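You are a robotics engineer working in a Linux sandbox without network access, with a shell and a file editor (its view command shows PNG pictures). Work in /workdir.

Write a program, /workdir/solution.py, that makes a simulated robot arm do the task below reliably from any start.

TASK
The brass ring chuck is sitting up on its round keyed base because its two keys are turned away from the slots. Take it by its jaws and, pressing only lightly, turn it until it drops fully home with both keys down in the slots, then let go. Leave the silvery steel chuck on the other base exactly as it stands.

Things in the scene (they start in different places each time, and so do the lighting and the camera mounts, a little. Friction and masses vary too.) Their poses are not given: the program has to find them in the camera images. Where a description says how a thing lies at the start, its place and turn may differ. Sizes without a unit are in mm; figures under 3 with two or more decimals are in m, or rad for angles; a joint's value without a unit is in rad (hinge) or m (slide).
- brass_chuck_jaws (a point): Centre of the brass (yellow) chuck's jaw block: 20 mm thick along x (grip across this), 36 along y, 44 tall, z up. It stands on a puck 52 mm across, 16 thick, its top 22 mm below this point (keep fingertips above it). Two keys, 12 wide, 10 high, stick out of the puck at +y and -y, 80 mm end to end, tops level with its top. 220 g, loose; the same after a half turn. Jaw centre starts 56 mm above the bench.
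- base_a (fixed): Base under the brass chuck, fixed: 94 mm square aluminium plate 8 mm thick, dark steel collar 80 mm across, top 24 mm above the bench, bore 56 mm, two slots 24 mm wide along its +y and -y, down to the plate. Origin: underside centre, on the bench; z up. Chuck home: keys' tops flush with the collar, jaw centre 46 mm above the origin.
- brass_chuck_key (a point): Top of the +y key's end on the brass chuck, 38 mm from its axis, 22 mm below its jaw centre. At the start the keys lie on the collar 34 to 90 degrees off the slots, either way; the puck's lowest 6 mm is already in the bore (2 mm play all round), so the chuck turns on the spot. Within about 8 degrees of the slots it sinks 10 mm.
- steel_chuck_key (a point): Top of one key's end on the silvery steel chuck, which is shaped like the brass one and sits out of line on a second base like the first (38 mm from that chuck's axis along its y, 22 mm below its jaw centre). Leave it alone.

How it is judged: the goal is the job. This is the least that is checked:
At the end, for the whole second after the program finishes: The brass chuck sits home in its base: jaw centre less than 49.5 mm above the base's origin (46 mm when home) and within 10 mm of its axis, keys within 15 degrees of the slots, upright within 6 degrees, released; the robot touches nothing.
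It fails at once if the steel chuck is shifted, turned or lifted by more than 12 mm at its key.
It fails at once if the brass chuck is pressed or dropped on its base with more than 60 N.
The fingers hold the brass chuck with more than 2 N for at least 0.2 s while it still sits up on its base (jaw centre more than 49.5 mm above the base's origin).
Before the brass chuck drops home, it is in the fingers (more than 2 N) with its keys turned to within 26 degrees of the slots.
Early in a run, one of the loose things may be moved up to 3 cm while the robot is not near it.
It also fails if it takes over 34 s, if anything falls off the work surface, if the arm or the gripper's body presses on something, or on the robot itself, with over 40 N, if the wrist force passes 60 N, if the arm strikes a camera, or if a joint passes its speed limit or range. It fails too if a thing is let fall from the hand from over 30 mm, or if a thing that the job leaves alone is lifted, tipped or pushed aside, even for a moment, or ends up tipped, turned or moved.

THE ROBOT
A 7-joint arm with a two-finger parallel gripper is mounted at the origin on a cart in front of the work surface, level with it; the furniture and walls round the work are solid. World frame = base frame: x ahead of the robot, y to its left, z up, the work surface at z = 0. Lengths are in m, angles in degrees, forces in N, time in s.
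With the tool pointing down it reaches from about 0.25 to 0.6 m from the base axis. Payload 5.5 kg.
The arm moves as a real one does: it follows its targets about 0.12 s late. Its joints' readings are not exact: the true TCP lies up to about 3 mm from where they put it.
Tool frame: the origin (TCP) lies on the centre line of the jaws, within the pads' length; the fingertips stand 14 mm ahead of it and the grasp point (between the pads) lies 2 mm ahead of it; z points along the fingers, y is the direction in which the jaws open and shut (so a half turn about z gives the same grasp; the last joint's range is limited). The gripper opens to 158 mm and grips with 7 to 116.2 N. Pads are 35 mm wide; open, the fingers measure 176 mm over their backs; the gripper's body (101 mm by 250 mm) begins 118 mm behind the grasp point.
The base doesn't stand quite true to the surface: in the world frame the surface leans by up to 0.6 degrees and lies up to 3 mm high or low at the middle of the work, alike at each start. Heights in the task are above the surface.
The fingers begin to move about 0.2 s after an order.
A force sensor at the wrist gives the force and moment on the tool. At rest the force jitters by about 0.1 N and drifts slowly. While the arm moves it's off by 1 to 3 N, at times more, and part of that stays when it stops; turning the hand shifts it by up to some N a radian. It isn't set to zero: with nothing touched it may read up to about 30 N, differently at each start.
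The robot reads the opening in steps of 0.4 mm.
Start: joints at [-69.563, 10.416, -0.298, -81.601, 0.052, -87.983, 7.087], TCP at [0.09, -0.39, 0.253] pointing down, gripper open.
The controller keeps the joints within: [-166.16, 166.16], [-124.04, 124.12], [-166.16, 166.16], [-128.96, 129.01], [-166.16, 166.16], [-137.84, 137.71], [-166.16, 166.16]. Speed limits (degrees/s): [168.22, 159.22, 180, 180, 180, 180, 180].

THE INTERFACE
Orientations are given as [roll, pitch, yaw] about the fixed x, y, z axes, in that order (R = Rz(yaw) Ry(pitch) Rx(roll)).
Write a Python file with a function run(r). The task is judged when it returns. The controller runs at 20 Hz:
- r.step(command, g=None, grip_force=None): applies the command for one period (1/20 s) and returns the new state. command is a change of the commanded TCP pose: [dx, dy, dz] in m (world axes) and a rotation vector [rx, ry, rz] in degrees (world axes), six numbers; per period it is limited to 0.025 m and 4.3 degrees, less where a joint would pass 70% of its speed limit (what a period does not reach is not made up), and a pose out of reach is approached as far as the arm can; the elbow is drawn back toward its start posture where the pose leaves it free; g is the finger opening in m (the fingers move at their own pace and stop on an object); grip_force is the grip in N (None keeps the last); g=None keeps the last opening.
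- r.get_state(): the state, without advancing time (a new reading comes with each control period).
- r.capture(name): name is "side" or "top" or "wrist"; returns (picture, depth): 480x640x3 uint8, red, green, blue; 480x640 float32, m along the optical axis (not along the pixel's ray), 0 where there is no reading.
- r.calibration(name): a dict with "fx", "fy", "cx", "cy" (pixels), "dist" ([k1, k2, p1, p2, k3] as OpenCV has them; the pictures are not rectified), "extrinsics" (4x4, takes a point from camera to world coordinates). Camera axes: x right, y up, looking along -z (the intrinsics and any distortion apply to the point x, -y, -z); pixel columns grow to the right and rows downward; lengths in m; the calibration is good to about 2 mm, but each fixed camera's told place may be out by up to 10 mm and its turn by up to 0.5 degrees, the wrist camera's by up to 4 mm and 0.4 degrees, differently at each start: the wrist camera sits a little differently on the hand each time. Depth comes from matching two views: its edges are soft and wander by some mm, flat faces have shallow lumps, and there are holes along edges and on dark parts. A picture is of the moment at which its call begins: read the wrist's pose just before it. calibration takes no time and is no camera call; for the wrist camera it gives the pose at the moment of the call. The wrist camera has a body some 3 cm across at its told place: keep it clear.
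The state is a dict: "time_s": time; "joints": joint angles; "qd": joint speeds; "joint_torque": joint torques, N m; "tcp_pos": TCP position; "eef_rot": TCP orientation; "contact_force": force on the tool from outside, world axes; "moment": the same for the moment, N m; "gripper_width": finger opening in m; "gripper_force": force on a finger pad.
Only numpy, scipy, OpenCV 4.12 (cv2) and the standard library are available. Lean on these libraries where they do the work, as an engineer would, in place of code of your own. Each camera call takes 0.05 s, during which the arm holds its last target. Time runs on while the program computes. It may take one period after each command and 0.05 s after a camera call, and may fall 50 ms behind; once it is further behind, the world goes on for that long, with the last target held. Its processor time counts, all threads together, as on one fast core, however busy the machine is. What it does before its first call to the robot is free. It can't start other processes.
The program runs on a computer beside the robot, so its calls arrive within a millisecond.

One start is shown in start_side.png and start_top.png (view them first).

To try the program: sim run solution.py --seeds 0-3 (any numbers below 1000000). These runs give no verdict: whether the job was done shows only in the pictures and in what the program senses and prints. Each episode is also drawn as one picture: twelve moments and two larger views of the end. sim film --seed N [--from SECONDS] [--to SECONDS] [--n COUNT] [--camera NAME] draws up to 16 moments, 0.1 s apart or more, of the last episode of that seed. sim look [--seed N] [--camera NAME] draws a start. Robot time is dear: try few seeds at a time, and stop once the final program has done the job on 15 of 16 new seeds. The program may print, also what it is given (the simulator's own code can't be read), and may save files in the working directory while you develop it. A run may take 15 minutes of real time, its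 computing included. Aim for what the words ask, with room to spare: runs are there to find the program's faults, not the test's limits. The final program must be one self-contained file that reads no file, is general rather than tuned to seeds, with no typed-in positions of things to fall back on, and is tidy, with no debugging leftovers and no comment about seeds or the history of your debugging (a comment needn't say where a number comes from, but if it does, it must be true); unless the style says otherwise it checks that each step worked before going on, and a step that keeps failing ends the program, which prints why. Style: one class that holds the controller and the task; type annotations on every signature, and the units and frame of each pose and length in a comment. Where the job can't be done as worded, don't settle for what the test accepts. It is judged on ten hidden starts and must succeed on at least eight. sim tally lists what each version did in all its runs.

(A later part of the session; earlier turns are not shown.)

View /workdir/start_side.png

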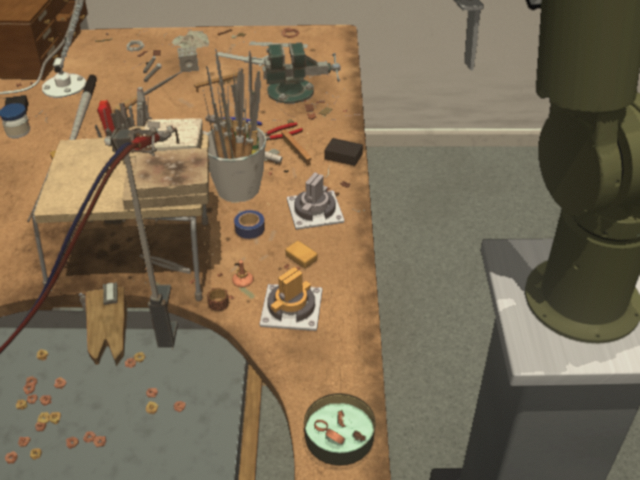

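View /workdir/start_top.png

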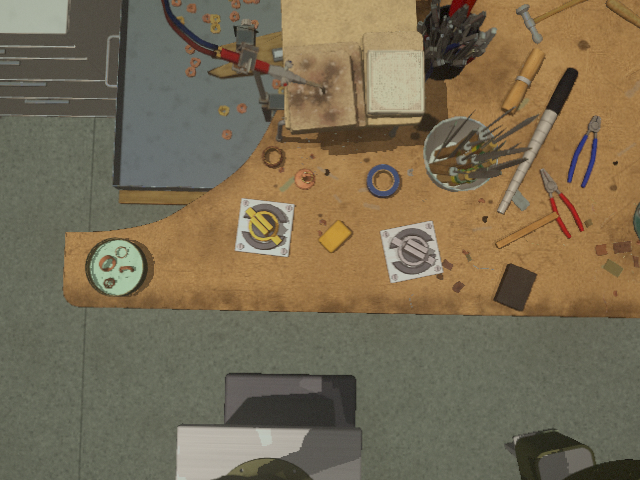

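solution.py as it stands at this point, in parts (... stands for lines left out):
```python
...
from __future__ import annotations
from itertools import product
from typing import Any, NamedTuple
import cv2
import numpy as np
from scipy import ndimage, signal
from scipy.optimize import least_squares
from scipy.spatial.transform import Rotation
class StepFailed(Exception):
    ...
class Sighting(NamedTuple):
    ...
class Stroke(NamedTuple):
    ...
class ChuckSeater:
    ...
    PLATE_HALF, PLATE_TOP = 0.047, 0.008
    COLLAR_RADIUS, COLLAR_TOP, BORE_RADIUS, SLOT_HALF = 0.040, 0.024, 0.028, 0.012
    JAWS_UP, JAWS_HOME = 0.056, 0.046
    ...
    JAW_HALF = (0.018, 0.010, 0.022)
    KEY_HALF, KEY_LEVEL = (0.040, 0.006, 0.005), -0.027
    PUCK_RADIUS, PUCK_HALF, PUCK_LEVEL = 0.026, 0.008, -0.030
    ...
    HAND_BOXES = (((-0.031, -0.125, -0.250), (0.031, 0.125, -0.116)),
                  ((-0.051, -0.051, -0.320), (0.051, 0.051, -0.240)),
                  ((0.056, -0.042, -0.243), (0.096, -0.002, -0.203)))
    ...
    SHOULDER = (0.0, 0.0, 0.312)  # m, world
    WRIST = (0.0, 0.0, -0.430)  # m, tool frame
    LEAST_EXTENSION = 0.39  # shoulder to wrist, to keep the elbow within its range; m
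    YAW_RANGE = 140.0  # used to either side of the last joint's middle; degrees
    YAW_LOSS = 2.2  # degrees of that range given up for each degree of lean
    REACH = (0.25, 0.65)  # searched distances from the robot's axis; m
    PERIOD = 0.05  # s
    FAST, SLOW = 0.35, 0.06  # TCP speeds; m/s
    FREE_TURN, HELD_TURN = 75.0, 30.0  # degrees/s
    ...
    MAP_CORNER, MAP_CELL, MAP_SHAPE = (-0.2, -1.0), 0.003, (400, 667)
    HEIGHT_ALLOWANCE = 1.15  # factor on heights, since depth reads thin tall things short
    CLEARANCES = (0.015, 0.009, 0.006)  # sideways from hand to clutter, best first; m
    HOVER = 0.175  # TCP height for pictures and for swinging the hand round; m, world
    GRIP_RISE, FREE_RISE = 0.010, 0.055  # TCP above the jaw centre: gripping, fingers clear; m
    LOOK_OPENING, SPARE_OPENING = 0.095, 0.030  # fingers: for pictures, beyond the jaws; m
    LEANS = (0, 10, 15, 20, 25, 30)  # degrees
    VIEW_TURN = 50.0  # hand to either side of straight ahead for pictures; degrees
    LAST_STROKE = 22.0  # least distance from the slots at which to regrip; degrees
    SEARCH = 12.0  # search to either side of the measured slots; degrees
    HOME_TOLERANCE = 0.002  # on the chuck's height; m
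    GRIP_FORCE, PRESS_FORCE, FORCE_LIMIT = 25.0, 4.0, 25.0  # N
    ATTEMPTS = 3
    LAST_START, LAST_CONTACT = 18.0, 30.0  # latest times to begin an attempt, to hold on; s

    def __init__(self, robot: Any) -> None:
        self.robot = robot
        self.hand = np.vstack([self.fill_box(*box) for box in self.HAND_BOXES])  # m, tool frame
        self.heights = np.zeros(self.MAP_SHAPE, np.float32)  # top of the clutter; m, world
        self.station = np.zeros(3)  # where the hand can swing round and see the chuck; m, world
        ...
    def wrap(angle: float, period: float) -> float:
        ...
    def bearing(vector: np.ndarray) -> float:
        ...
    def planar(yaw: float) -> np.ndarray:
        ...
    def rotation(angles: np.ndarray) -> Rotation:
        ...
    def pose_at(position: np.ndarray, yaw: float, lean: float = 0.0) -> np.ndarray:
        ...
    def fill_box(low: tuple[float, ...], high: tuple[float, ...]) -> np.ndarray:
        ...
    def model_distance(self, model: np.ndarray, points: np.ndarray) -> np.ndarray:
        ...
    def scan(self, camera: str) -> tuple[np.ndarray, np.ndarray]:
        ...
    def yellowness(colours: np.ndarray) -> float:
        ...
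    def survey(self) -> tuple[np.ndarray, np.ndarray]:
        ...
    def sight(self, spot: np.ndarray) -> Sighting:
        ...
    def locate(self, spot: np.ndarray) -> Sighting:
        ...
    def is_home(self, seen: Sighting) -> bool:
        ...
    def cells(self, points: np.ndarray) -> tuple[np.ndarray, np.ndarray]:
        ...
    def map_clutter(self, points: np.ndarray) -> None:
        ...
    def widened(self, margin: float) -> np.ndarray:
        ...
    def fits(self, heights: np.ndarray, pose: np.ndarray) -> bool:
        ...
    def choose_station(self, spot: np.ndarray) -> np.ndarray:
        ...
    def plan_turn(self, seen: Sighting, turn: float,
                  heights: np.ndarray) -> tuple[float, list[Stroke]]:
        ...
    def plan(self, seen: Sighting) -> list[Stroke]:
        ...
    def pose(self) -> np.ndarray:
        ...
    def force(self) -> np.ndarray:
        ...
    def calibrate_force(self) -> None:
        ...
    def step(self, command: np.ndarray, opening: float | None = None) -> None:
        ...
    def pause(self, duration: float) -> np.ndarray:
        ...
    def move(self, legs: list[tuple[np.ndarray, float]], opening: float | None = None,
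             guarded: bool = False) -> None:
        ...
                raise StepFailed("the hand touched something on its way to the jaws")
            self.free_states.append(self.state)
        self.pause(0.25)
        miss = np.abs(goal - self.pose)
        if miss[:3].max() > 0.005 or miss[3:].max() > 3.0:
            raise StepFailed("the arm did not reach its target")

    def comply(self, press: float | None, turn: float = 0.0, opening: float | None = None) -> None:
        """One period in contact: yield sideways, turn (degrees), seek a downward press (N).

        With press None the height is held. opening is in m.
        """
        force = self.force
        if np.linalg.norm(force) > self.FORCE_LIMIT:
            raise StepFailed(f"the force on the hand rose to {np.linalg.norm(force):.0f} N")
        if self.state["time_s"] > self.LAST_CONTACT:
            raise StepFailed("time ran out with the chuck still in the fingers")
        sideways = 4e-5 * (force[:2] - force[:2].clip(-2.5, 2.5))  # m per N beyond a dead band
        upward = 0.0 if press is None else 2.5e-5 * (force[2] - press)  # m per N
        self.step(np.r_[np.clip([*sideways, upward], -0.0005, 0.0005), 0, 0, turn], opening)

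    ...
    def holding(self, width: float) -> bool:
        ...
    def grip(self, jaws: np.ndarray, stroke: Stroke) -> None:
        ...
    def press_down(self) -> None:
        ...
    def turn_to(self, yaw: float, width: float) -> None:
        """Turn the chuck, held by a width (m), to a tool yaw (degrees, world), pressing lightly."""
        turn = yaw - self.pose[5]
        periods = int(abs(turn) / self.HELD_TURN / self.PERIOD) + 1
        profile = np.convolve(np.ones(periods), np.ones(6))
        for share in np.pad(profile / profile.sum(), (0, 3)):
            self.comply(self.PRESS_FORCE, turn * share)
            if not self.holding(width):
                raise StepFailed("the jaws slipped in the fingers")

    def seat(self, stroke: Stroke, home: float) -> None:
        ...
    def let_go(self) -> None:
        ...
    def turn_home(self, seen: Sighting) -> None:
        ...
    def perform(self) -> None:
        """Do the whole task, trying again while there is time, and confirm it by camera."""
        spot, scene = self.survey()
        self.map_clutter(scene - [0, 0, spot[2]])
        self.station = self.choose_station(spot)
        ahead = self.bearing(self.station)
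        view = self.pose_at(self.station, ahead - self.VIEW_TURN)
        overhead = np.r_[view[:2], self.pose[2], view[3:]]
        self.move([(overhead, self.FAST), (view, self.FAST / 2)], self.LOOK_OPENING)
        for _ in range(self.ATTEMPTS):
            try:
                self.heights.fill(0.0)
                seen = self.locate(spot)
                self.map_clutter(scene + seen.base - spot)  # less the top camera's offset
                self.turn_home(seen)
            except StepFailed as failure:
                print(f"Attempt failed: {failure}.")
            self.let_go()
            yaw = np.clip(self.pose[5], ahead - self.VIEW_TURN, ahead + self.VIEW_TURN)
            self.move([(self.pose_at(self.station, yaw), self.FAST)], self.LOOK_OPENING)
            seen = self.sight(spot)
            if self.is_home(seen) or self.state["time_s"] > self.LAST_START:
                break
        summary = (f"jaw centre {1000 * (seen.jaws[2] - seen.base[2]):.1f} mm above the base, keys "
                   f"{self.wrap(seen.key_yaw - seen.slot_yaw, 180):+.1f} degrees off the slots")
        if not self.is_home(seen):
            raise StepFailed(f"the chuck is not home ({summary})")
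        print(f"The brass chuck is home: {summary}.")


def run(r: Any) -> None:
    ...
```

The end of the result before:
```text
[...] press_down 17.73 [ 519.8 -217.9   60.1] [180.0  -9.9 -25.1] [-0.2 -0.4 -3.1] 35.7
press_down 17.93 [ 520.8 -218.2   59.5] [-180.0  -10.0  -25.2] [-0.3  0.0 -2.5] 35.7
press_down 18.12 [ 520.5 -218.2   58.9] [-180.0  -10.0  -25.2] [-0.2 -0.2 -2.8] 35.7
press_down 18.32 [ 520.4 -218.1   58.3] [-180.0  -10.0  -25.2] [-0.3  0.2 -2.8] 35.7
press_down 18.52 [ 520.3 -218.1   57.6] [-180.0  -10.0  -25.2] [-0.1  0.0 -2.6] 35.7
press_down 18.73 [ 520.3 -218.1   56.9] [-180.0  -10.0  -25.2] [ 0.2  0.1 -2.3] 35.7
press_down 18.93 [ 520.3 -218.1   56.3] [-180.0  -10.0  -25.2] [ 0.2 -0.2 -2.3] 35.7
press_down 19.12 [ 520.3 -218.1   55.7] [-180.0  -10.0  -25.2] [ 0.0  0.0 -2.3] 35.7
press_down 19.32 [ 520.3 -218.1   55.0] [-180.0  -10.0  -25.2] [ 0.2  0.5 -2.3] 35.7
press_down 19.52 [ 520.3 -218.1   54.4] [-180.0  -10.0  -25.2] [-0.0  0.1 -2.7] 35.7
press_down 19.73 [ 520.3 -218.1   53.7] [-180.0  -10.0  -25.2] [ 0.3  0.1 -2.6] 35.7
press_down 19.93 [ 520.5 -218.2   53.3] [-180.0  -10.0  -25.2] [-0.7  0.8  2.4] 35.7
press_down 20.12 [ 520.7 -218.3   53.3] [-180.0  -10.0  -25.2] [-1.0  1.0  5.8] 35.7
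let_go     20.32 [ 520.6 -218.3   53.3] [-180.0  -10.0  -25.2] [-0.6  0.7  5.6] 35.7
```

```bash
cd /workdir; python3 - <<'E'
s=open('solution.py').read()
a=s.index('    def move('); b=s.index('    def comply(')
s=s[:a]+'''    def turn_rate(self, upright_rate: float, pose: np.ndarray) -> float:
        """Turning speed (degrees/s) on the way to a pose: less if leaning, as the arm then swings."""
        lean = max(abs(pose[4]), abs(self.pose[4]))
        return upright_rate / (1 + lean / 60)

    def follow(self, legs: list[tuple[np.ndarray, float]], opening: float | None,
               guarded: bool) -> None:
        """Command a smooth path along legs and let the arm settle; arguments as for move."""
        last, rates = self.pose, []
        for pose, speed in legs:
            change, last = pose - last, pose
            duration = max(np.linalg.norm(change[:3]) / speed,
                           np.linalg.norm(change[3:]) / self.turn_rate(self.FREE_TURN, pose))
            periods = int(duration / self.PERIOD) + 1
            rates += [change / periods] * periods
        ramp = np.hanning(10)[:-1, None]
        path = self.pose + signal.convolve2d(rates, ramp / ramp.sum()).cumsum(axis=0)
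        turns = self.rotation(path[1:, 3:]) * self.rotation(path[:-1, 3:]).inv()
        for command in np.c_[np.diff(path[:, :3], axis=0), turns.as_rotvec(degrees=True)]:
            self.step(command, opening)
            if guarded and np.linalg.norm(self.force) > self.FORCE_LIMIT / 2:
                raise StepFailed("the hand touched something on its way to the jaws")
            self.free_states.append(self.state)
        self.pause(0.25)

    def move(self, legs: list[tuple[np.ndarray, float]], opening: float | None = None,
             guarded: bool = False) -> None:
        """Go along legs, each a pose (m, degrees, world) and a speed (m/s); make up any shortfall.

        opening is in m; a guarded move is given up on touching anything.
        """
        goal = legs[-1][0]
        for _ in range(self.ATTEMPTS):
            self.follow(legs, opening, guarded)
            miss = np.abs(goal - self.pose)
            if miss[:3].max() < 0.003 and miss[3:].max() < 2.0:
                return
            legs = [(goal, self.SLOW)]
        raise StepFailed("the arm did not reach its target")

'''+s[b:]
s=s.replace("abs(turn) / self.HELD_TURN / self.PERIOD","abs(turn) / self.turn_rate(self.HELD_TURN, self.pose) / self.PERIOD")
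s=s.replace("18.0, 30.0","17.0, 29.5")
open('solution.py','w').write(s)
E
cat solution.py tail.py > dev.py; for s in 37 39 7 27; do sim run dev.py --seeds $s; done
```

```text
seed 37: ran (28.51 s, 0.61 s of it while the program computed)
  peaks (forces smoothed over 0.04 s; joint_speed as a share of its limit): {'wrist_N': 17.1, 'joint_speed': 0.57}
  printed:
    sight t2.60 [ 553.1 -127.2   -6.4] [ 0.3  0.3 56. ] slot 106.3 key 167.3
    sight t4.72 [ 552.4 -128.1   -6.1] [-0.3  0.3 55.8] slot 106.4 key 167.6
    plan [(-12, -39, 25, 0.02), (50, 16, 25, 0.036)] margin 0.009 station [ 530.  -112.9  175. ]
    sight t27.02 [ 552.  -128.    -6.4] [ 0.7 -0.7 46. ] slot 106.6 key 106.8
    The brass chuck is home: jaw centre 46.0 mm above the base, keys +0.3 degrees off the slots.
    data/r_1799216484.226.pkl qmax [ 69.6  36.4  28.5 110.6  27.   95.   87. ] scans 4
seed 37 drawn, picture: /workdir/pics/film_14_37.png
1 run
seed 39: ran (18.27 s, 0.42 s of it while the program computed)
  peaks (forces smoothed over 0.04 s; joint_speed as a share of its limit): {'wrist_N': 11.04, 'joint_speed': 0.4}
  printed:
    sight t2.55 [ 533.6 -136.7   -0.7] [ 0.3 -0.1 55.6] slot 75.2 key 133.4
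    sight t4.64 [ 535.6 -136.7   -0.6] [ 0.3 -0.1 55.5] slot 75.5 key 133.3
    plan [(43, -14, 10, 0.036)] margin 0.015 station [ 516.6 -134.2  175. ]
    sight t16.80 [ 534.3 -137.2   -0.9] [ 0.6 -0.8 45.6] slot 75.3 key 75.6
    The brass chuck is home: jaw centre 45.6 mm above the base, keys +0.2 degrees off the slots.
    data/r_1799216501.705.pkl qmax [69.6 32.  26.6 90.1 11.5 94.2 62.5] scans 4
seed 39 drawn, picture: /workdir/pics/film_15_39.png
1 run
seed 7: ran (18.9 s, 0.45 s of it while the program computed)
  peaks (forces smoothed over 0.04 s; joint_speed as a share of its limit): {'wrist_N': 12.47, 'joint_speed': 0.41}
  printed:
    sight t2.25 [ 474.4 -300.9   -3.5] [ 0.3 -0.3 56. ] slot 68.3 key 130.4
    sight t4.35 [ 472.2 -303.1   -3.4] [ 0.3 -0.  56. ] slot 68.0 key 130.9
    plan [(40, -21, 15, 0.036)] margin 0.015 station [ 472.6 -300.2  175. ]
    sight t17.40 [ 472.3 -302.    -3.6] [ 0.3 -0.6 45.8] slot 68.1 key 67.3
    The brass chuck is home: jaw centre 45.8 mm above the base, keys -0.8 degrees off the slots.
    data/r_1799216518.453.pkl qmax [69.6 35.5 26.1 94.7 13.  97.3 80.5] scans 4
seed 7 drawn, picture: /workdir/pics/film_16_7.png
1 run
seed 27: ran (18.41 s, 0.46 s of it while the program computed)
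  peaks (forces smoothed over 0.04 s; joint_speed as a share of its limit): {'wrist_N': 10.23, 'joint_speed': 0.41}
  printed:
    sight t2.45 [ 439.6 -107.5   -4.7] [ 0.2  0.6 56. ] slot 76.6 key 26.9
    sight t4.56 [ 444.8 -108.5   -4.7] [-0.  -0.1 55.9] slot 76.4 key 25.6
    plan [(26, 76, 0, 0.02)] margin 0.015 station [ 448.3 -108.4  175. ]
    sight t16.92 [ 444.4 -108.9   -4.9] [ 0.3 -0.4 46. ] slot 76.7 key 76.7
    The brass chuck is home: jaw centre 46.0 mm above the base, keys +0.0 degrees off the slots.
    data/r_1799216537.668.pkl qmax [69.6 26.8 23.  97.3  5.6 88.9 83.3] scans 4
seed 27 drawn, picture: /workdir/pics/film_17_27.png
1 run
```

View /workdir/pics/film_14_37.png

```bash
cd /workdir; python3 - <<'E'
import pickle,numpy as np
np.set_printoptions(precision=1,suppress=True,linewidth=220,floatmode='fixed',sign=' ')
for n in('484.226','518.453','537.668'):
  L,_=pickle.load(open(f'data/r_1799216{n}.pkl','rb'))
  L=[l for l in L if l[0]!='start' and l[1]['tcp_pos'][2]<.1]
  i=np.argmax([np.linalg.norm(l[2]) for l in L]); print(n)
  for ph,s,f,c,y in L[max(i-12,0):i+10]: print('%-10s %.2f'%(ph,s['time_s']),s['tcp_pos']*1e3,s['eef_rot'],f,'%.1f'%(s['gripper_width']*1e3))
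E
```

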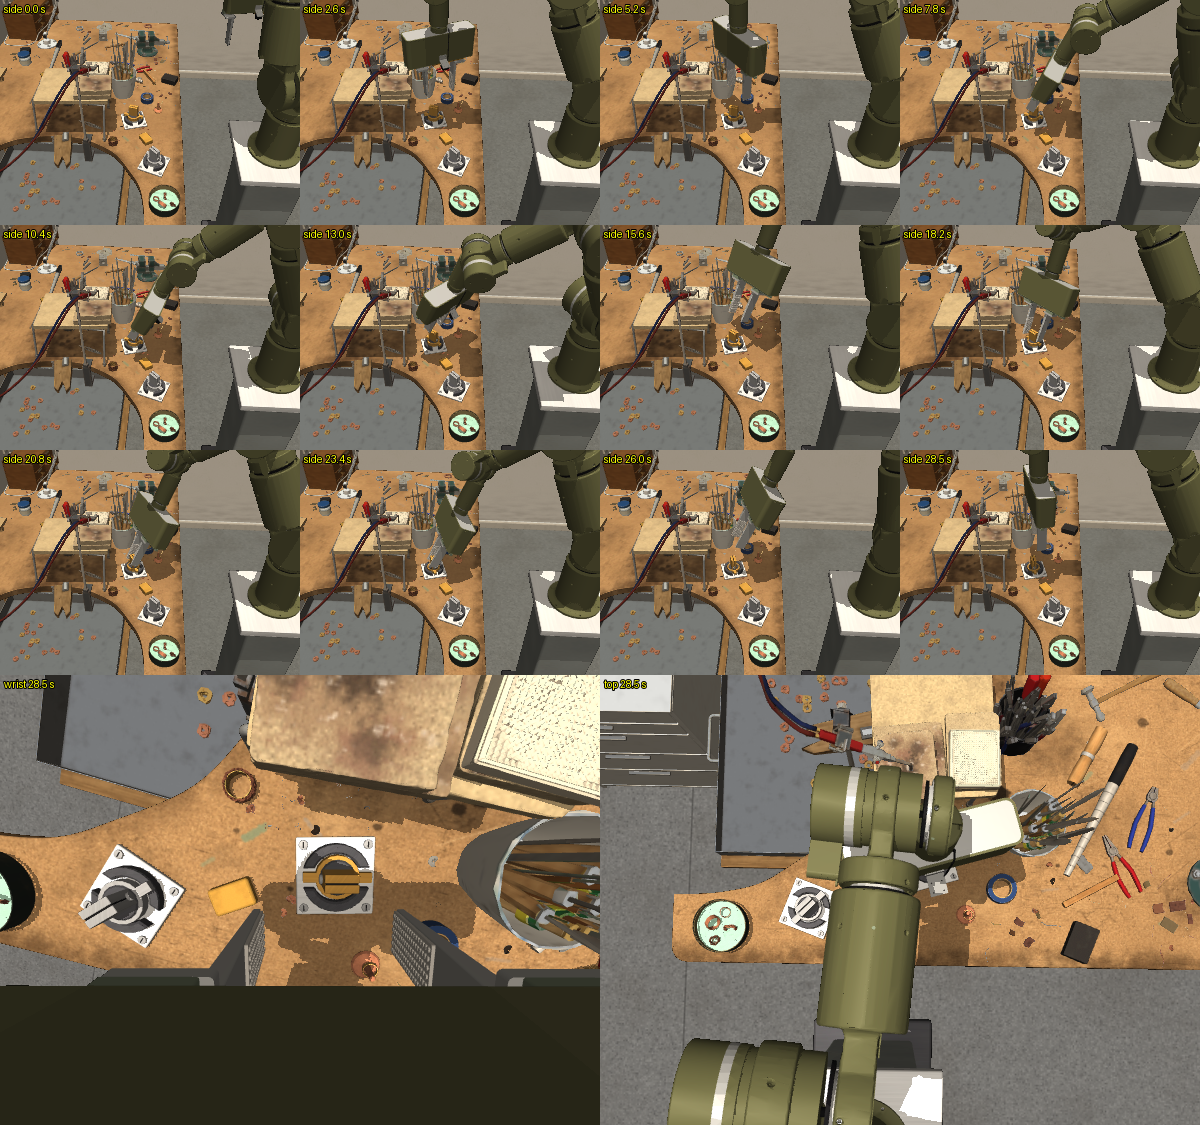

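```text
484.226
press_down 23.37 [ 553.3 -128.2   51.0] [-180.0  -25.0   16.4] [-0.1 -0.1 -2.8] 35.7
press_down 23.42 [ 553.3 -128.2   50.8] [-180.0  -25.0   16.4] [ 0.0  0.2 -2.8] 35.7
press_down 23.47 [ 553.3 -128.2   50.6] [-180.0  -25.0   16.4] [-0.1 -0.1 -2.7] 35.7
press_down 23.52 [ 553.3 -128.2   50.4] [-180.0  -25.0   16.4] [ 0.0 -0.1 -2.7] 35.7
press_down 23.57 [ 553.3 -128.2   50.3] [-180.0  -25.0   16.4] [-0.0  0.0 -2.3] 35.7
press_down 23.62 [ 553.3 -128.2   50.1] [-180.0  -25.0   16.4] [-0.1 -0.2 -2.7] 35.7
press_down 23.67 [ 553.3 -128.2   49.9] [-180.0  -25.0   16.4] [-0.2  0.1 -1.3] 35.7
press_down 23.72 [ 553.5 -128.2   49.9] [180.0 -25.0  16.4] [-0.4  0.2  1.6] 35.7
press_down 23.77 [ 553.6 -128.3   49.9] [180.0 -25.0  16.4] [-0.8  0.3  3.6] 35.7
press_down 23.82 [ 553.7 -128.3   49.9] [180.0 -25.1  16.4] [-2.6  0.5  8.3] 35.7
press_down 23.87 [ 553.7 -128.3   49.9] [180.0 -25.1  16.4] [-4.2  1.0 12.5] 35.7
press_down 23.92 [ 553.8 -128.3   49.9] [180.0 -25.1  16.4] [-5.1  1.6 15.2] 35.7
press_down 23.97 [ 553.8 -128.3   49.9] [180.0 -25.1  16.4] [-6.0  2.1 17.4] 35.7
press_down 24.02 [ 553.8 -128.3   49.9] [180.0 -25.1  16.4] [-2.5  1.4 11.0] 35.7
let_go     24.07 [ 553.7 -128.3   49.9] [180.0 -25.0  16.4] [-0.3  0.6  5.2] 35.7
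let_go     24.12 [ 553.6 -128.3   49.9] [180.0 -25.0  16.4] [ 0.5  0.3  2.3] 35.7
let_go     24.17 [ 553.4 -128.4   49.9] [180.0 -25.0  16.4] [ 0.7 -0.1  2.3] 35.7
let_go     24.22 [ 553.3 -128.4   49.9] [180.0 -25.0  16.4] [ 0.5 -0.2  1.8] 35.7
let_go     24.27 [ 553.1 -128.4   49.8] [180.0 -25.0  16.4] [ 0.0  0.0  0.3] 40.2
let_go     24.32 [ 553.0 -128.4   49.8] [180.0 -25.0  16.4] [-0.2  0.3 -0.1] 48.0
let_go     24.37 [ 552.9 -128.4   49.8] [180.0 -25.0  16.4] [ 0.0  0.1 -0.1] 57.3
let_go     24.42 [ 553.0 -128.3   49.9] [180.0 -25.0  16.4] [ 0.3 -0.3 -0.1] 62.9
518.453
grip       8.65 [ 473.9 -302.9   62.4] [-179.9  -15.0   40.6] [-0.0 -0.1 -0.4] 36.1
press_down 8.70 [ 473.9 -302.9   62.4] [-179.9  -15.0   40.6] [ 0.0 -0.1 -0.1] 36.1
press_down 8.75 [ 473.9 -302.9   62.4] [-179.9  -15.0   40.6] [-0.3  0.0  0.9] 36.1
press_down 8.80 [ 473.9 -302.9   62.4] [-179.9  -15.0   40.6] [-0.7  0.3  2.4] 36.1
press_down 8.85 [ 473.9 -302.9   62.4] [-179.9  -15.0   40.6] [-1.1  0.5  4.4] 36.1
press_down 8.90 [ 473.9 -302.9   62.4] [-179.9  -15.0   40.6] [-1.5  0.7  5.5] 36.1
press_down 8.95 [ 473.9 -302.9   62.4] [-179.9  -15.0   40.6] [-1.6  0.5  6.0] 36.1
press_down 9.00 [ 473.9 -302.9   62.4] [-179.9  -15.0   40.6] [-1.4  0.7  5.5] 36.1
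press_down 9.05 [ 473.9 -302.9   62.4] [-179.9  -15.0   40.6] [-1.0  0.7  4.7] 36.1
turn_to    9.10 [ 473.9 -302.9   62.4] [-179.9  -15.0   40.6] [-1.1  0.5  4.3] 36.1
turn_to    9.15 [ 473.9 -302.9   62.4] [-179.9  -15.0   40.6] [ 0.8 -1.2  4.0] 36.1
turn_to    9.20 [ 473.9 -302.9   62.4] [-179.9  -15.0   40.4] [-0.7  0.8  3.1] 36.1
turn_to    9.25 [ 474.2 -303.0   62.3] [-179.9  -15.0   40.0] [-2.0  1.2 12.9] 36.1
turn_to    9.30 [ 474.4 -303.1   62.3] [-179.9  -15.1   39.5] [-1.5  1.0 12.9] 36.1
turn_to    9.35 [ 474.6 -303.2   62.4] [-179.9  -15.1   38.8] [-0.1  0.5  8.9] 36.1
turn_to    9.40 [ 474.6 -303.3   62.4] [-179.9  -15.1   37.8] [ 0.3  0.1  5.2] 36.1
turn_to    9.45 [ 474.5 -303.3   62.4] [-179.9  -15.0   36.8] [-0.3 -0.2  2.1] 36.1
turn_to    9.50 [ 474.3 -303.2   62.4] [-179.9  -15.0   35.7] [-0.1 -0.4  0.6] 36.1
turn_to    9.55 [ 474.2 -303.1   62.4] [-179.9  -15.0   34.5] [ 0.5  0.6  0.0] 36.1
turn_to    9.60 [ 474.2 -303.0   62.4] [-179.9  -15.0   33.4] [ 0.1  0.9  0.7] 36.1
turn_to    9.65 [ 474.2 -303.0   62.4] [-179.9  -15.0   32.2] [ 0.1  0.1  1.6] 36.1
turn_to    9.70 [ 474.3 -303.0   62.4] [-179.9  -15.0   31.0] [ 0.4  0.1  2.6] 36.1
537.668
press_down 8.57 [ 442.6 -105.8   61.2] [180.0  -0.0  26.3] [ 0.2 -0.1  0.9] 20.1
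press_down 8.62 [ 442.6 -105.8   61.2] [180.0  -0.0  26.3] [-0.2  0.5  3.2] 20.1
press_down 8.67 [ 442.6 -105.8   61.2] [180.0  -0.0  26.3] [-0.7  0.6  5.6] 20.1
press_down 8.72 [ 442.6 -105.8   61.2] [180.0  -0.0  26.3] [-0.7  0.8  6.8] 20.1
press_down 8.77 [ 442.6 -105.8   61.2] [180.0  -0.0  26.3] [-1.0  0.6  6.6] 20.1
press_down 8.82 [ 442.6 -105.8   61.2] [180.0  -0.0  26.3] [-0.7  0.4  5.0] 20.1
press_down 8.87 [ 442.6 -105.8   61.2] [180.0  -0.0  26.3] [-0.5  0.5  3.7] 20.1
turn_to    8.92 [ 442.6 -105.8   61.2] [180.0  -0.0  26.3] [-0.3  0.5  3.4] 20.1
turn_to    8.97 [ 442.6 -105.8   61.2] [180.0  -0.0  26.3] [-0.5  0.3  4.1] 20.1
turn_to    9.02 [ 442.6 -105.8   61.2] [180.0  -0.0  26.6] [-0.2  0.2  4.9] 20.1
turn_to    9.07 [ 442.6 -105.8   61.2] [180.0  -0.0  27.0] [ 0.1 -0.0  5.1] 20.1
turn_to    9.12 [ 442.7 -105.7   61.2] [180.0  -0.0  27.7] [-1.5 -0.4  8.9] 20.1
turn_to    9.17 [ 442.9 -105.6   61.2] [180.0  -0.0  28.6] [-1.6 -0.5 10.2] 20.1
turn_to    9.22 [ 443.2 -105.5   61.2] [180.0  -0.0  29.8] [ 0.2 -0.0  2.9] 20.1
turn_to    9.27 [ 443.4 -105.3   61.2] [-180.0   -0.0   31.1] [-0.0 -0.5  3.3] 20.1
turn_to    9.32 [ 443.4 -105.2   61.2] [-180.0   -0.0   32.5] [-0.2 -0.2  1.9] 20.1
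turn_to    9.37 [ 443.4 -105.2   61.2] [-180.0   -0.0   34.0] [ 0.0 -0.3  1.5] 20.1
turn_to    9.42 [ 443.3 -105.2   61.2] [-180.0   -0.0   35.4] [ 0.1  0.0  2.1] 20.1
turn_to    9.47 [ 443.2 -105.2   61.2] [-180.0   -0.0   36.9] [ 0.2 -0.2  3.1] 20.1
turn_to    9.52 [ 443.2 -105.2   61.2] [-180.0   -0.0   38.3] [ 0.4 -0.3  3.4] 20.1
turn_to    9.57 [ 443.1 -105.3   61.2] [-180.0   -0.0   39.8] [ 0.1 -0.4  3.2] 20.1
turn_to    9.62 [ 443.1 -105.3   61.2] [-180.0   -0.0   41.3] [ 0.3 -0.6  3.3] 20.1
```

```bash
cd /workdir; python3 - <<'E'
s=open('solution.py').read()
s=s.replace('''                self.heights.fill(0.0)
                seen = self.locate(spot)
                self.map_clutter(scene + seen.base - spot)  # less the top camera's offset
''','''                # Map afresh from the wrist views and the top view shifted to agree with them.
                self.heights.fill(0.0)
                seen = self.locate(spot)
                self.map_clutter(scene + seen.base - spot)
''')
s=s.replace("on the way to a pose: less if leaning, as the arm then swings.","toward a pose: less if leaning, as the arm then swings.")
open('solution.py','w').write(s)
E
awk 'length>100' solution.py; sim run solution.py --seeds 1000-1007
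```

```text
seed 1000: ran (19.32 s, 0.42 s of it while the program computed)
  peaks (forces smoothed over 0.04 s; joint_speed as a share of its limit): {'wrist_N': 6.43, 'joint_speed': 0.4}
  printed:
    The brass chuck is home: jaw centre 46.0 mm above the base, keys -0.2 degrees off the slots.
seed 1001: ran (19.96 s, 0.41 s of it while the program computed)
  peaks (forces smoothed over 0.04 s; joint_speed as a share of its limit): {'wrist_N': 6.8, 'joint_speed': 0.41}
  printed:
    The brass chuck is home: jaw centre 45.9 mm above the base, keys +0.7 degrees off the slots.
seed 1002: ran (27.04 s, 0.44 s of it while the program computed)
  peaks (forces smoothed over 0.04 s; joint_speed as a share of its limit): {'wrist_N': 10.78, 'joint_speed': 0.4}
  printed:
    The brass chuck is home: jaw centre 46.0 mm above the base, keys -0.2 degrees off the slots.
seed 1003: ran (21.52 s, 0.42 s of it while the program computed)
  peaks (forces smoothed over 0.04 s; joint_speed as a share of its limit): {'wrist_N': 11.41, 'joint_speed': 0.4}
  printed:
    The brass chuck is home: jaw centre 45.8 mm above the base, keys +0.7 degrees off the slots.
seed 1004: ran (19.31 s, 0.41 s of it while the program computed)
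  peaks (forces smoothed over 0.04 s; joint_speed as a share of its limit): {'wrist_N': 7.81, 'joint_speed': 0.41}
  printed:
    The brass chuck is home: jaw centre 45.9 mm above the base, keys -0.6 degrees off the slots.
seed 1005: ran (19.97 s, 0.38 s of it while the program computed)
  peaks (forces smoothed over 0.04 s; joint_speed as a share of its limit): {'wrist_N': 9.73, 'joint_speed': 0.41}
  printed:
    The brass chuck is home: jaw centre 45.8 mm above the base, keys -0.7 degrees off the slots.
seed 1006: ran (17.75 s, 0.45 s of it while the program computed)
  peaks (forces smoothed over 0.04 s; joint_speed as a share of its limit): {'wrist_N': 11.2, 'joint_speed': 0.4}
  printed:
    The brass chuck is home: jaw centre 45.8 mm above the base, keys -0.1 degrees off the slots.
seed 1007: ran (19.78 s, 0.43 s of it while the program computed)
  peaks (forces smoothed over 0.04 s; joint_speed as a share of its limit): {'wrist_N': 6.96, 'joint_speed': 0.4}
  printed:
    The brass chuck is home: jaw centre 45.7 mm above the base, keys -0.8 degrees off the slots.
seed 1000 drawn, picture: /workdir/pics/film_25_1000.png
seed 1001 drawn, picture: /workdir/pics/film_25_1001.png
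seed 1002 drawn, picture: /workdir/pics/film_25_1002.png
seed 1003 drawn, picture: /workdir/pics/film_25_1003.png
seed 1004 drawn, picture: /workdir/pics/film_25_1004.png
seed 1005 drawn, picture: /workdir/pics/film_25_1005.png
seed 1006 drawn, picture: /workdir/pics/film_25_1006.png
seed 1007 drawn, picture: /workdir/pics/film_25_1007.png
8 run
```

```bash
cd /workdir; sim run solution.py --seeds 1008-1015; sim tally; python3 -c "
import cv2,glob,numpy as np
a=[]
for s in range(1000,1016):
    im=cv2.imread(glob.glob(f'pics/film_*_{s}.png')[0])[675:1000,60:540].copy();cv2.putText(im,str(s),(5,25),0,.8,(255,255,255),2);a.append(im)
cv2.imwrite('m.png',np.vstack([np.hstack(a[i:i+4]) for i in range(0,16,4)]))"
```

View /workdir/m.png

```text
seed 1008: ran (18.82 s, 0.42 s of it while the program computed)
  peaks (forces smoothed over 0.04 s; joint_speed as a share of its limit): {'wrist_N': 5.97, 'joint_speed': 0.4}
  printed:
    The brass chuck is home: jaw centre 45.8 mm above the base, keys +0.1 degrees off the slots.
seed 1009: ran (19.25 s, 0.4 s of it while the program computed)
  peaks (forces smoothed over 0.04 s; joint_speed as a share of its limit): {'wrist_N': 10.08, 'joint_speed': 0.41}
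  printed:
    The brass chuck is home: jaw centre 46.0 mm above the base, keys +0.7 degrees off the slots.
seed 1010: ran (18.07 s, 0.42 s of it while the program computed)
  peaks (forces smoothed over 0.04 s; joint_speed as a share of its limit): {'wrist_N': 5.98, 'joint_speed': 0.4}
  printed:
    The brass chuck is home: jaw centre 46.1 mm above the base, keys -0.8 degrees off the slots.
seed 1011: ran (27.57 s, 0.38 s of it while the program computed)
  peaks (forces smoothed over 0.04 s; joint_speed as a share of its limit): {'wrist_N': 9.01, 'joint_speed': 0.4}
  printed:
    The brass chuck is home: jaw centre 45.8 mm above the base, keys -0.1 degrees off the slots.
seed 1012: ran (19.53 s, 0.38 s of it while the program computed)
  peaks (forces smoothed over 0.04 s; joint_speed as a share of its limit): {'wrist_N': 6.64, 'joint_speed': 0.41}
  printed:
    The brass chuck is home: jaw centre 46.0 mm above the base, keys -0.2 degrees off the slots.
seed 1013: ran (18.75 s, 0.45 s of it while the program computed)
  peaks (forces smoothed over 0.04 s; joint_speed as a share of its limit): {'wrist_N': 11.46, 'joint_speed': 0.4}
  printed:
    The brass chuck is home: jaw centre 45.6 mm above the base, keys -1.6 degrees off the slots.
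seed 1014: ran (17.97 s, 0.38 s of it while the program computed)
  peaks (forces smoothed over 0.04 s; joint_speed as a share of its limit): {'wrist_N': 6.33, 'joint_speed': 0.4}
  printed:
    The brass chuck is home: jaw centre 46.1 mm above the base, keys -0.9 degrees off the slots.
seed 1015: ran (30.52 s, 0.52 s of it while the program computed)
  peaks (forces smoothed over 0.04 s; joint_speed as a share of its limit): {'wrist_N': 11.48, 'joint_speed': 0.45}
  printed:
    The brass chuck is home: jaw centre 45.7 mm above the base, keys -0.2 degrees off the slots.
seed 1008 drawn, picture: /workdir/pics/film_33_1008.png
seed 1009 drawn, picture: /workdir/pics/film_33_1009.png
seed 1010 drawn, picture: /workdir/pics/film_33_1010.png
seed 1011 drawn, picture: /workdir/pics/film_33_1011.png
seed 1012 drawn, picture: /workdir/pics/film_33_1012.png
seed 1013 drawn, picture: /workdir/pics/film_33_1013.png
seed 1014 drawn, picture: /workdir/pics/film_33_1014.png
seed 1015 drawn, picture: /workdir/pics/film_33_1015.png
8 run
version 1, grab.py: 3 runs, on seeds 1-3; peak wrist force 0 N, highest fall 0 mm, largest shift of a thing to be left alone 0 mm
version 2, grab2.py: 4 runs, on seeds 2-4,6; peak wrist force 2 N, highest fall 0 mm, largest shift of a thing to be left alone 0 mm
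version 3, dev.py: 1 runs, on seeds 2; peak wrist force 17 N, highest fall 0 mm, largest shift of a thing to be left alone 0 mm
version 4, dev.py: 3 runs, on seeds 7,20,37; peak wrist force 38 N, highest fall 0 mm, largest shift of a thing to be left alone 0 mm
version 5, dev.py: 2 runs, on seeds 12,37; peak wrist force 12 N, highest fall 0 mm, largest shift of a thing to be left alone 0 mm
version 6, dev.py: 4 runs, on seeds 7,27,37,39; peak wrist force 17 N, highest fall 0 mm, largest shift of a thing to be left alone 0 mm
version 7, solution.py as it stands: 16 runs, on seeds 1000-1015; peak wrist force 12 N, highest fall 0 mm, largest shift of a thing to be left alone 0 mm
```

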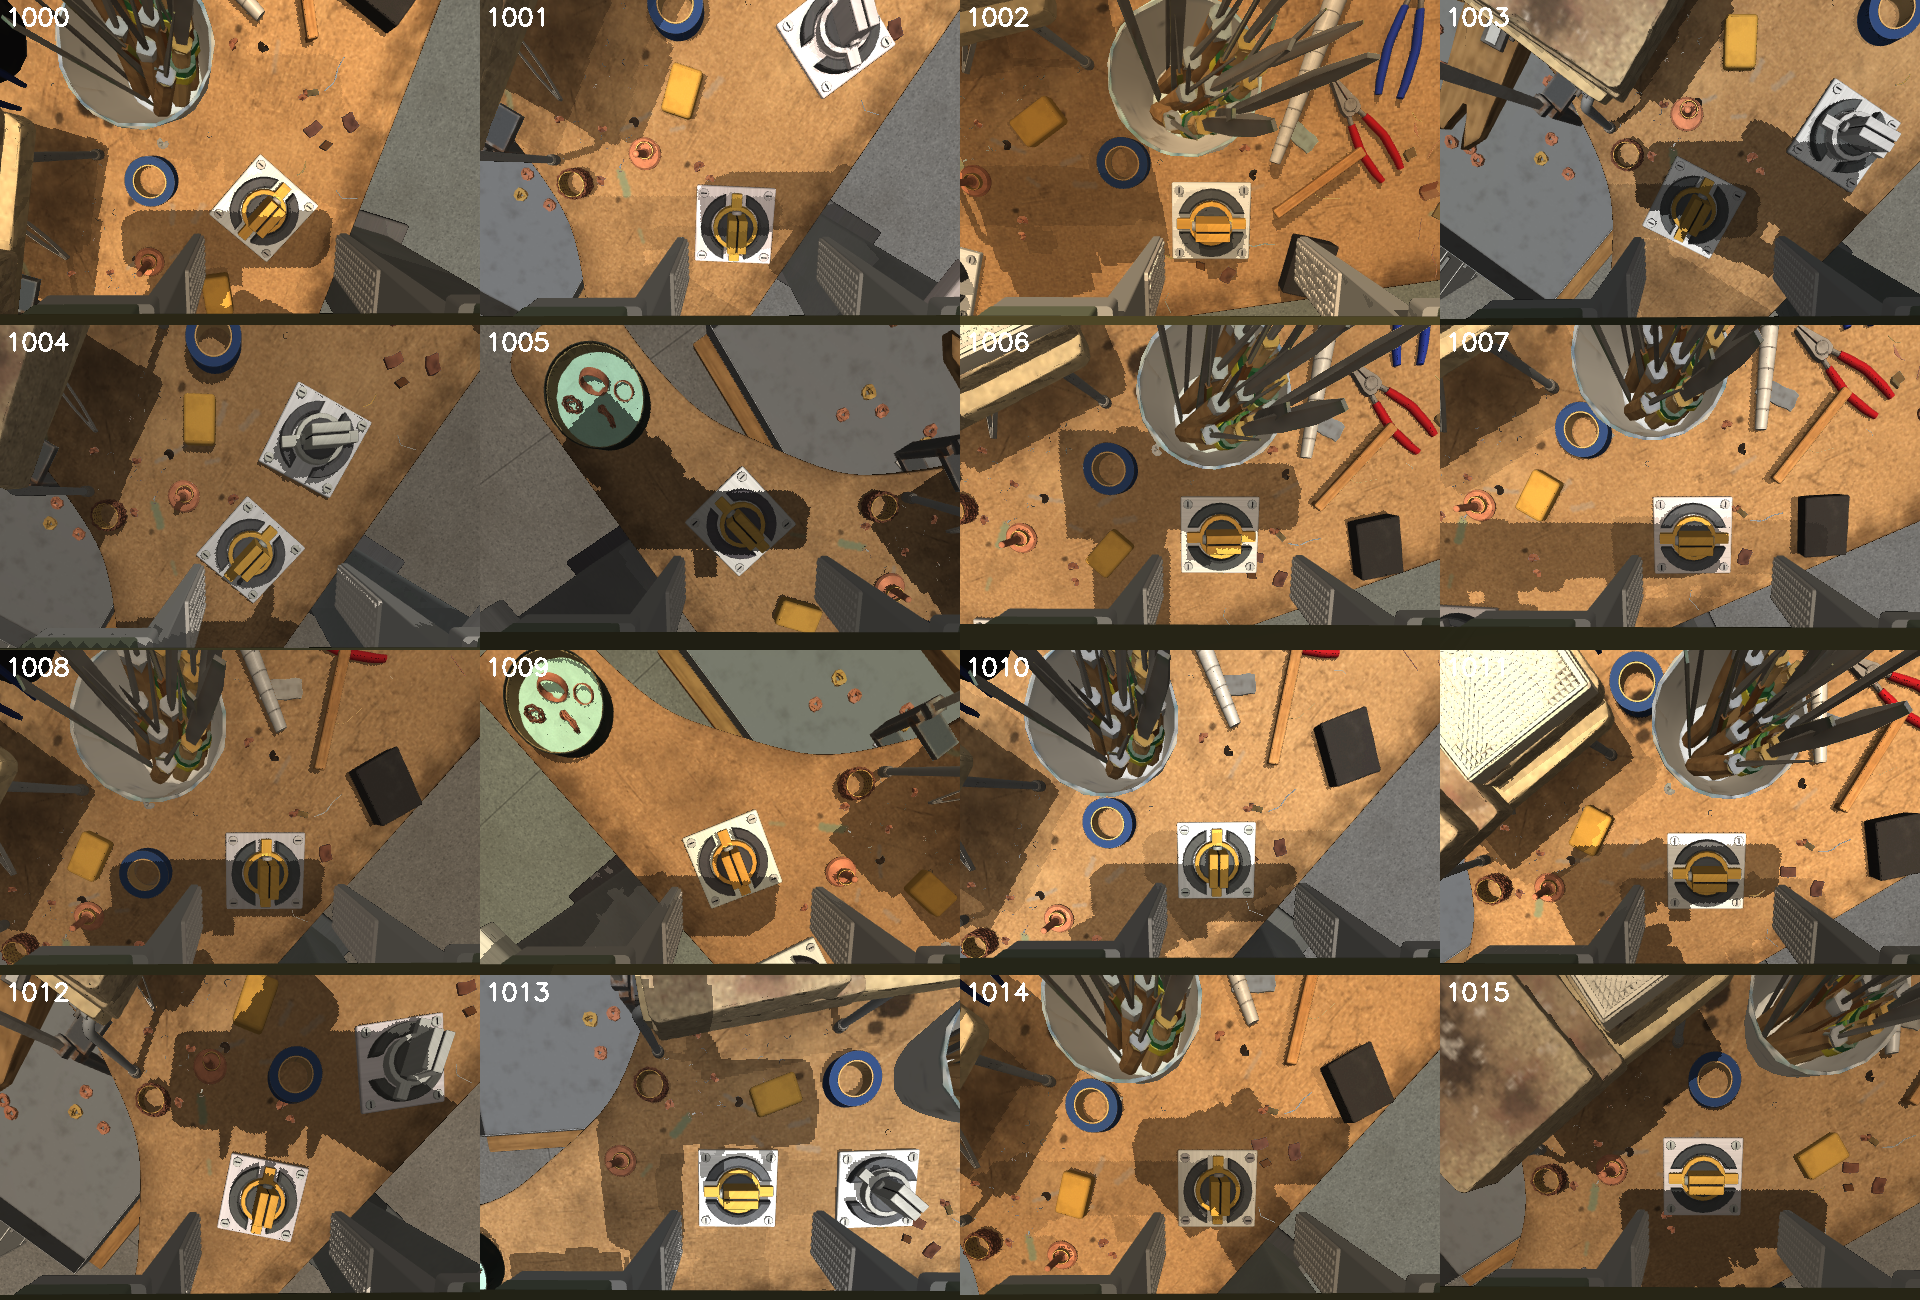

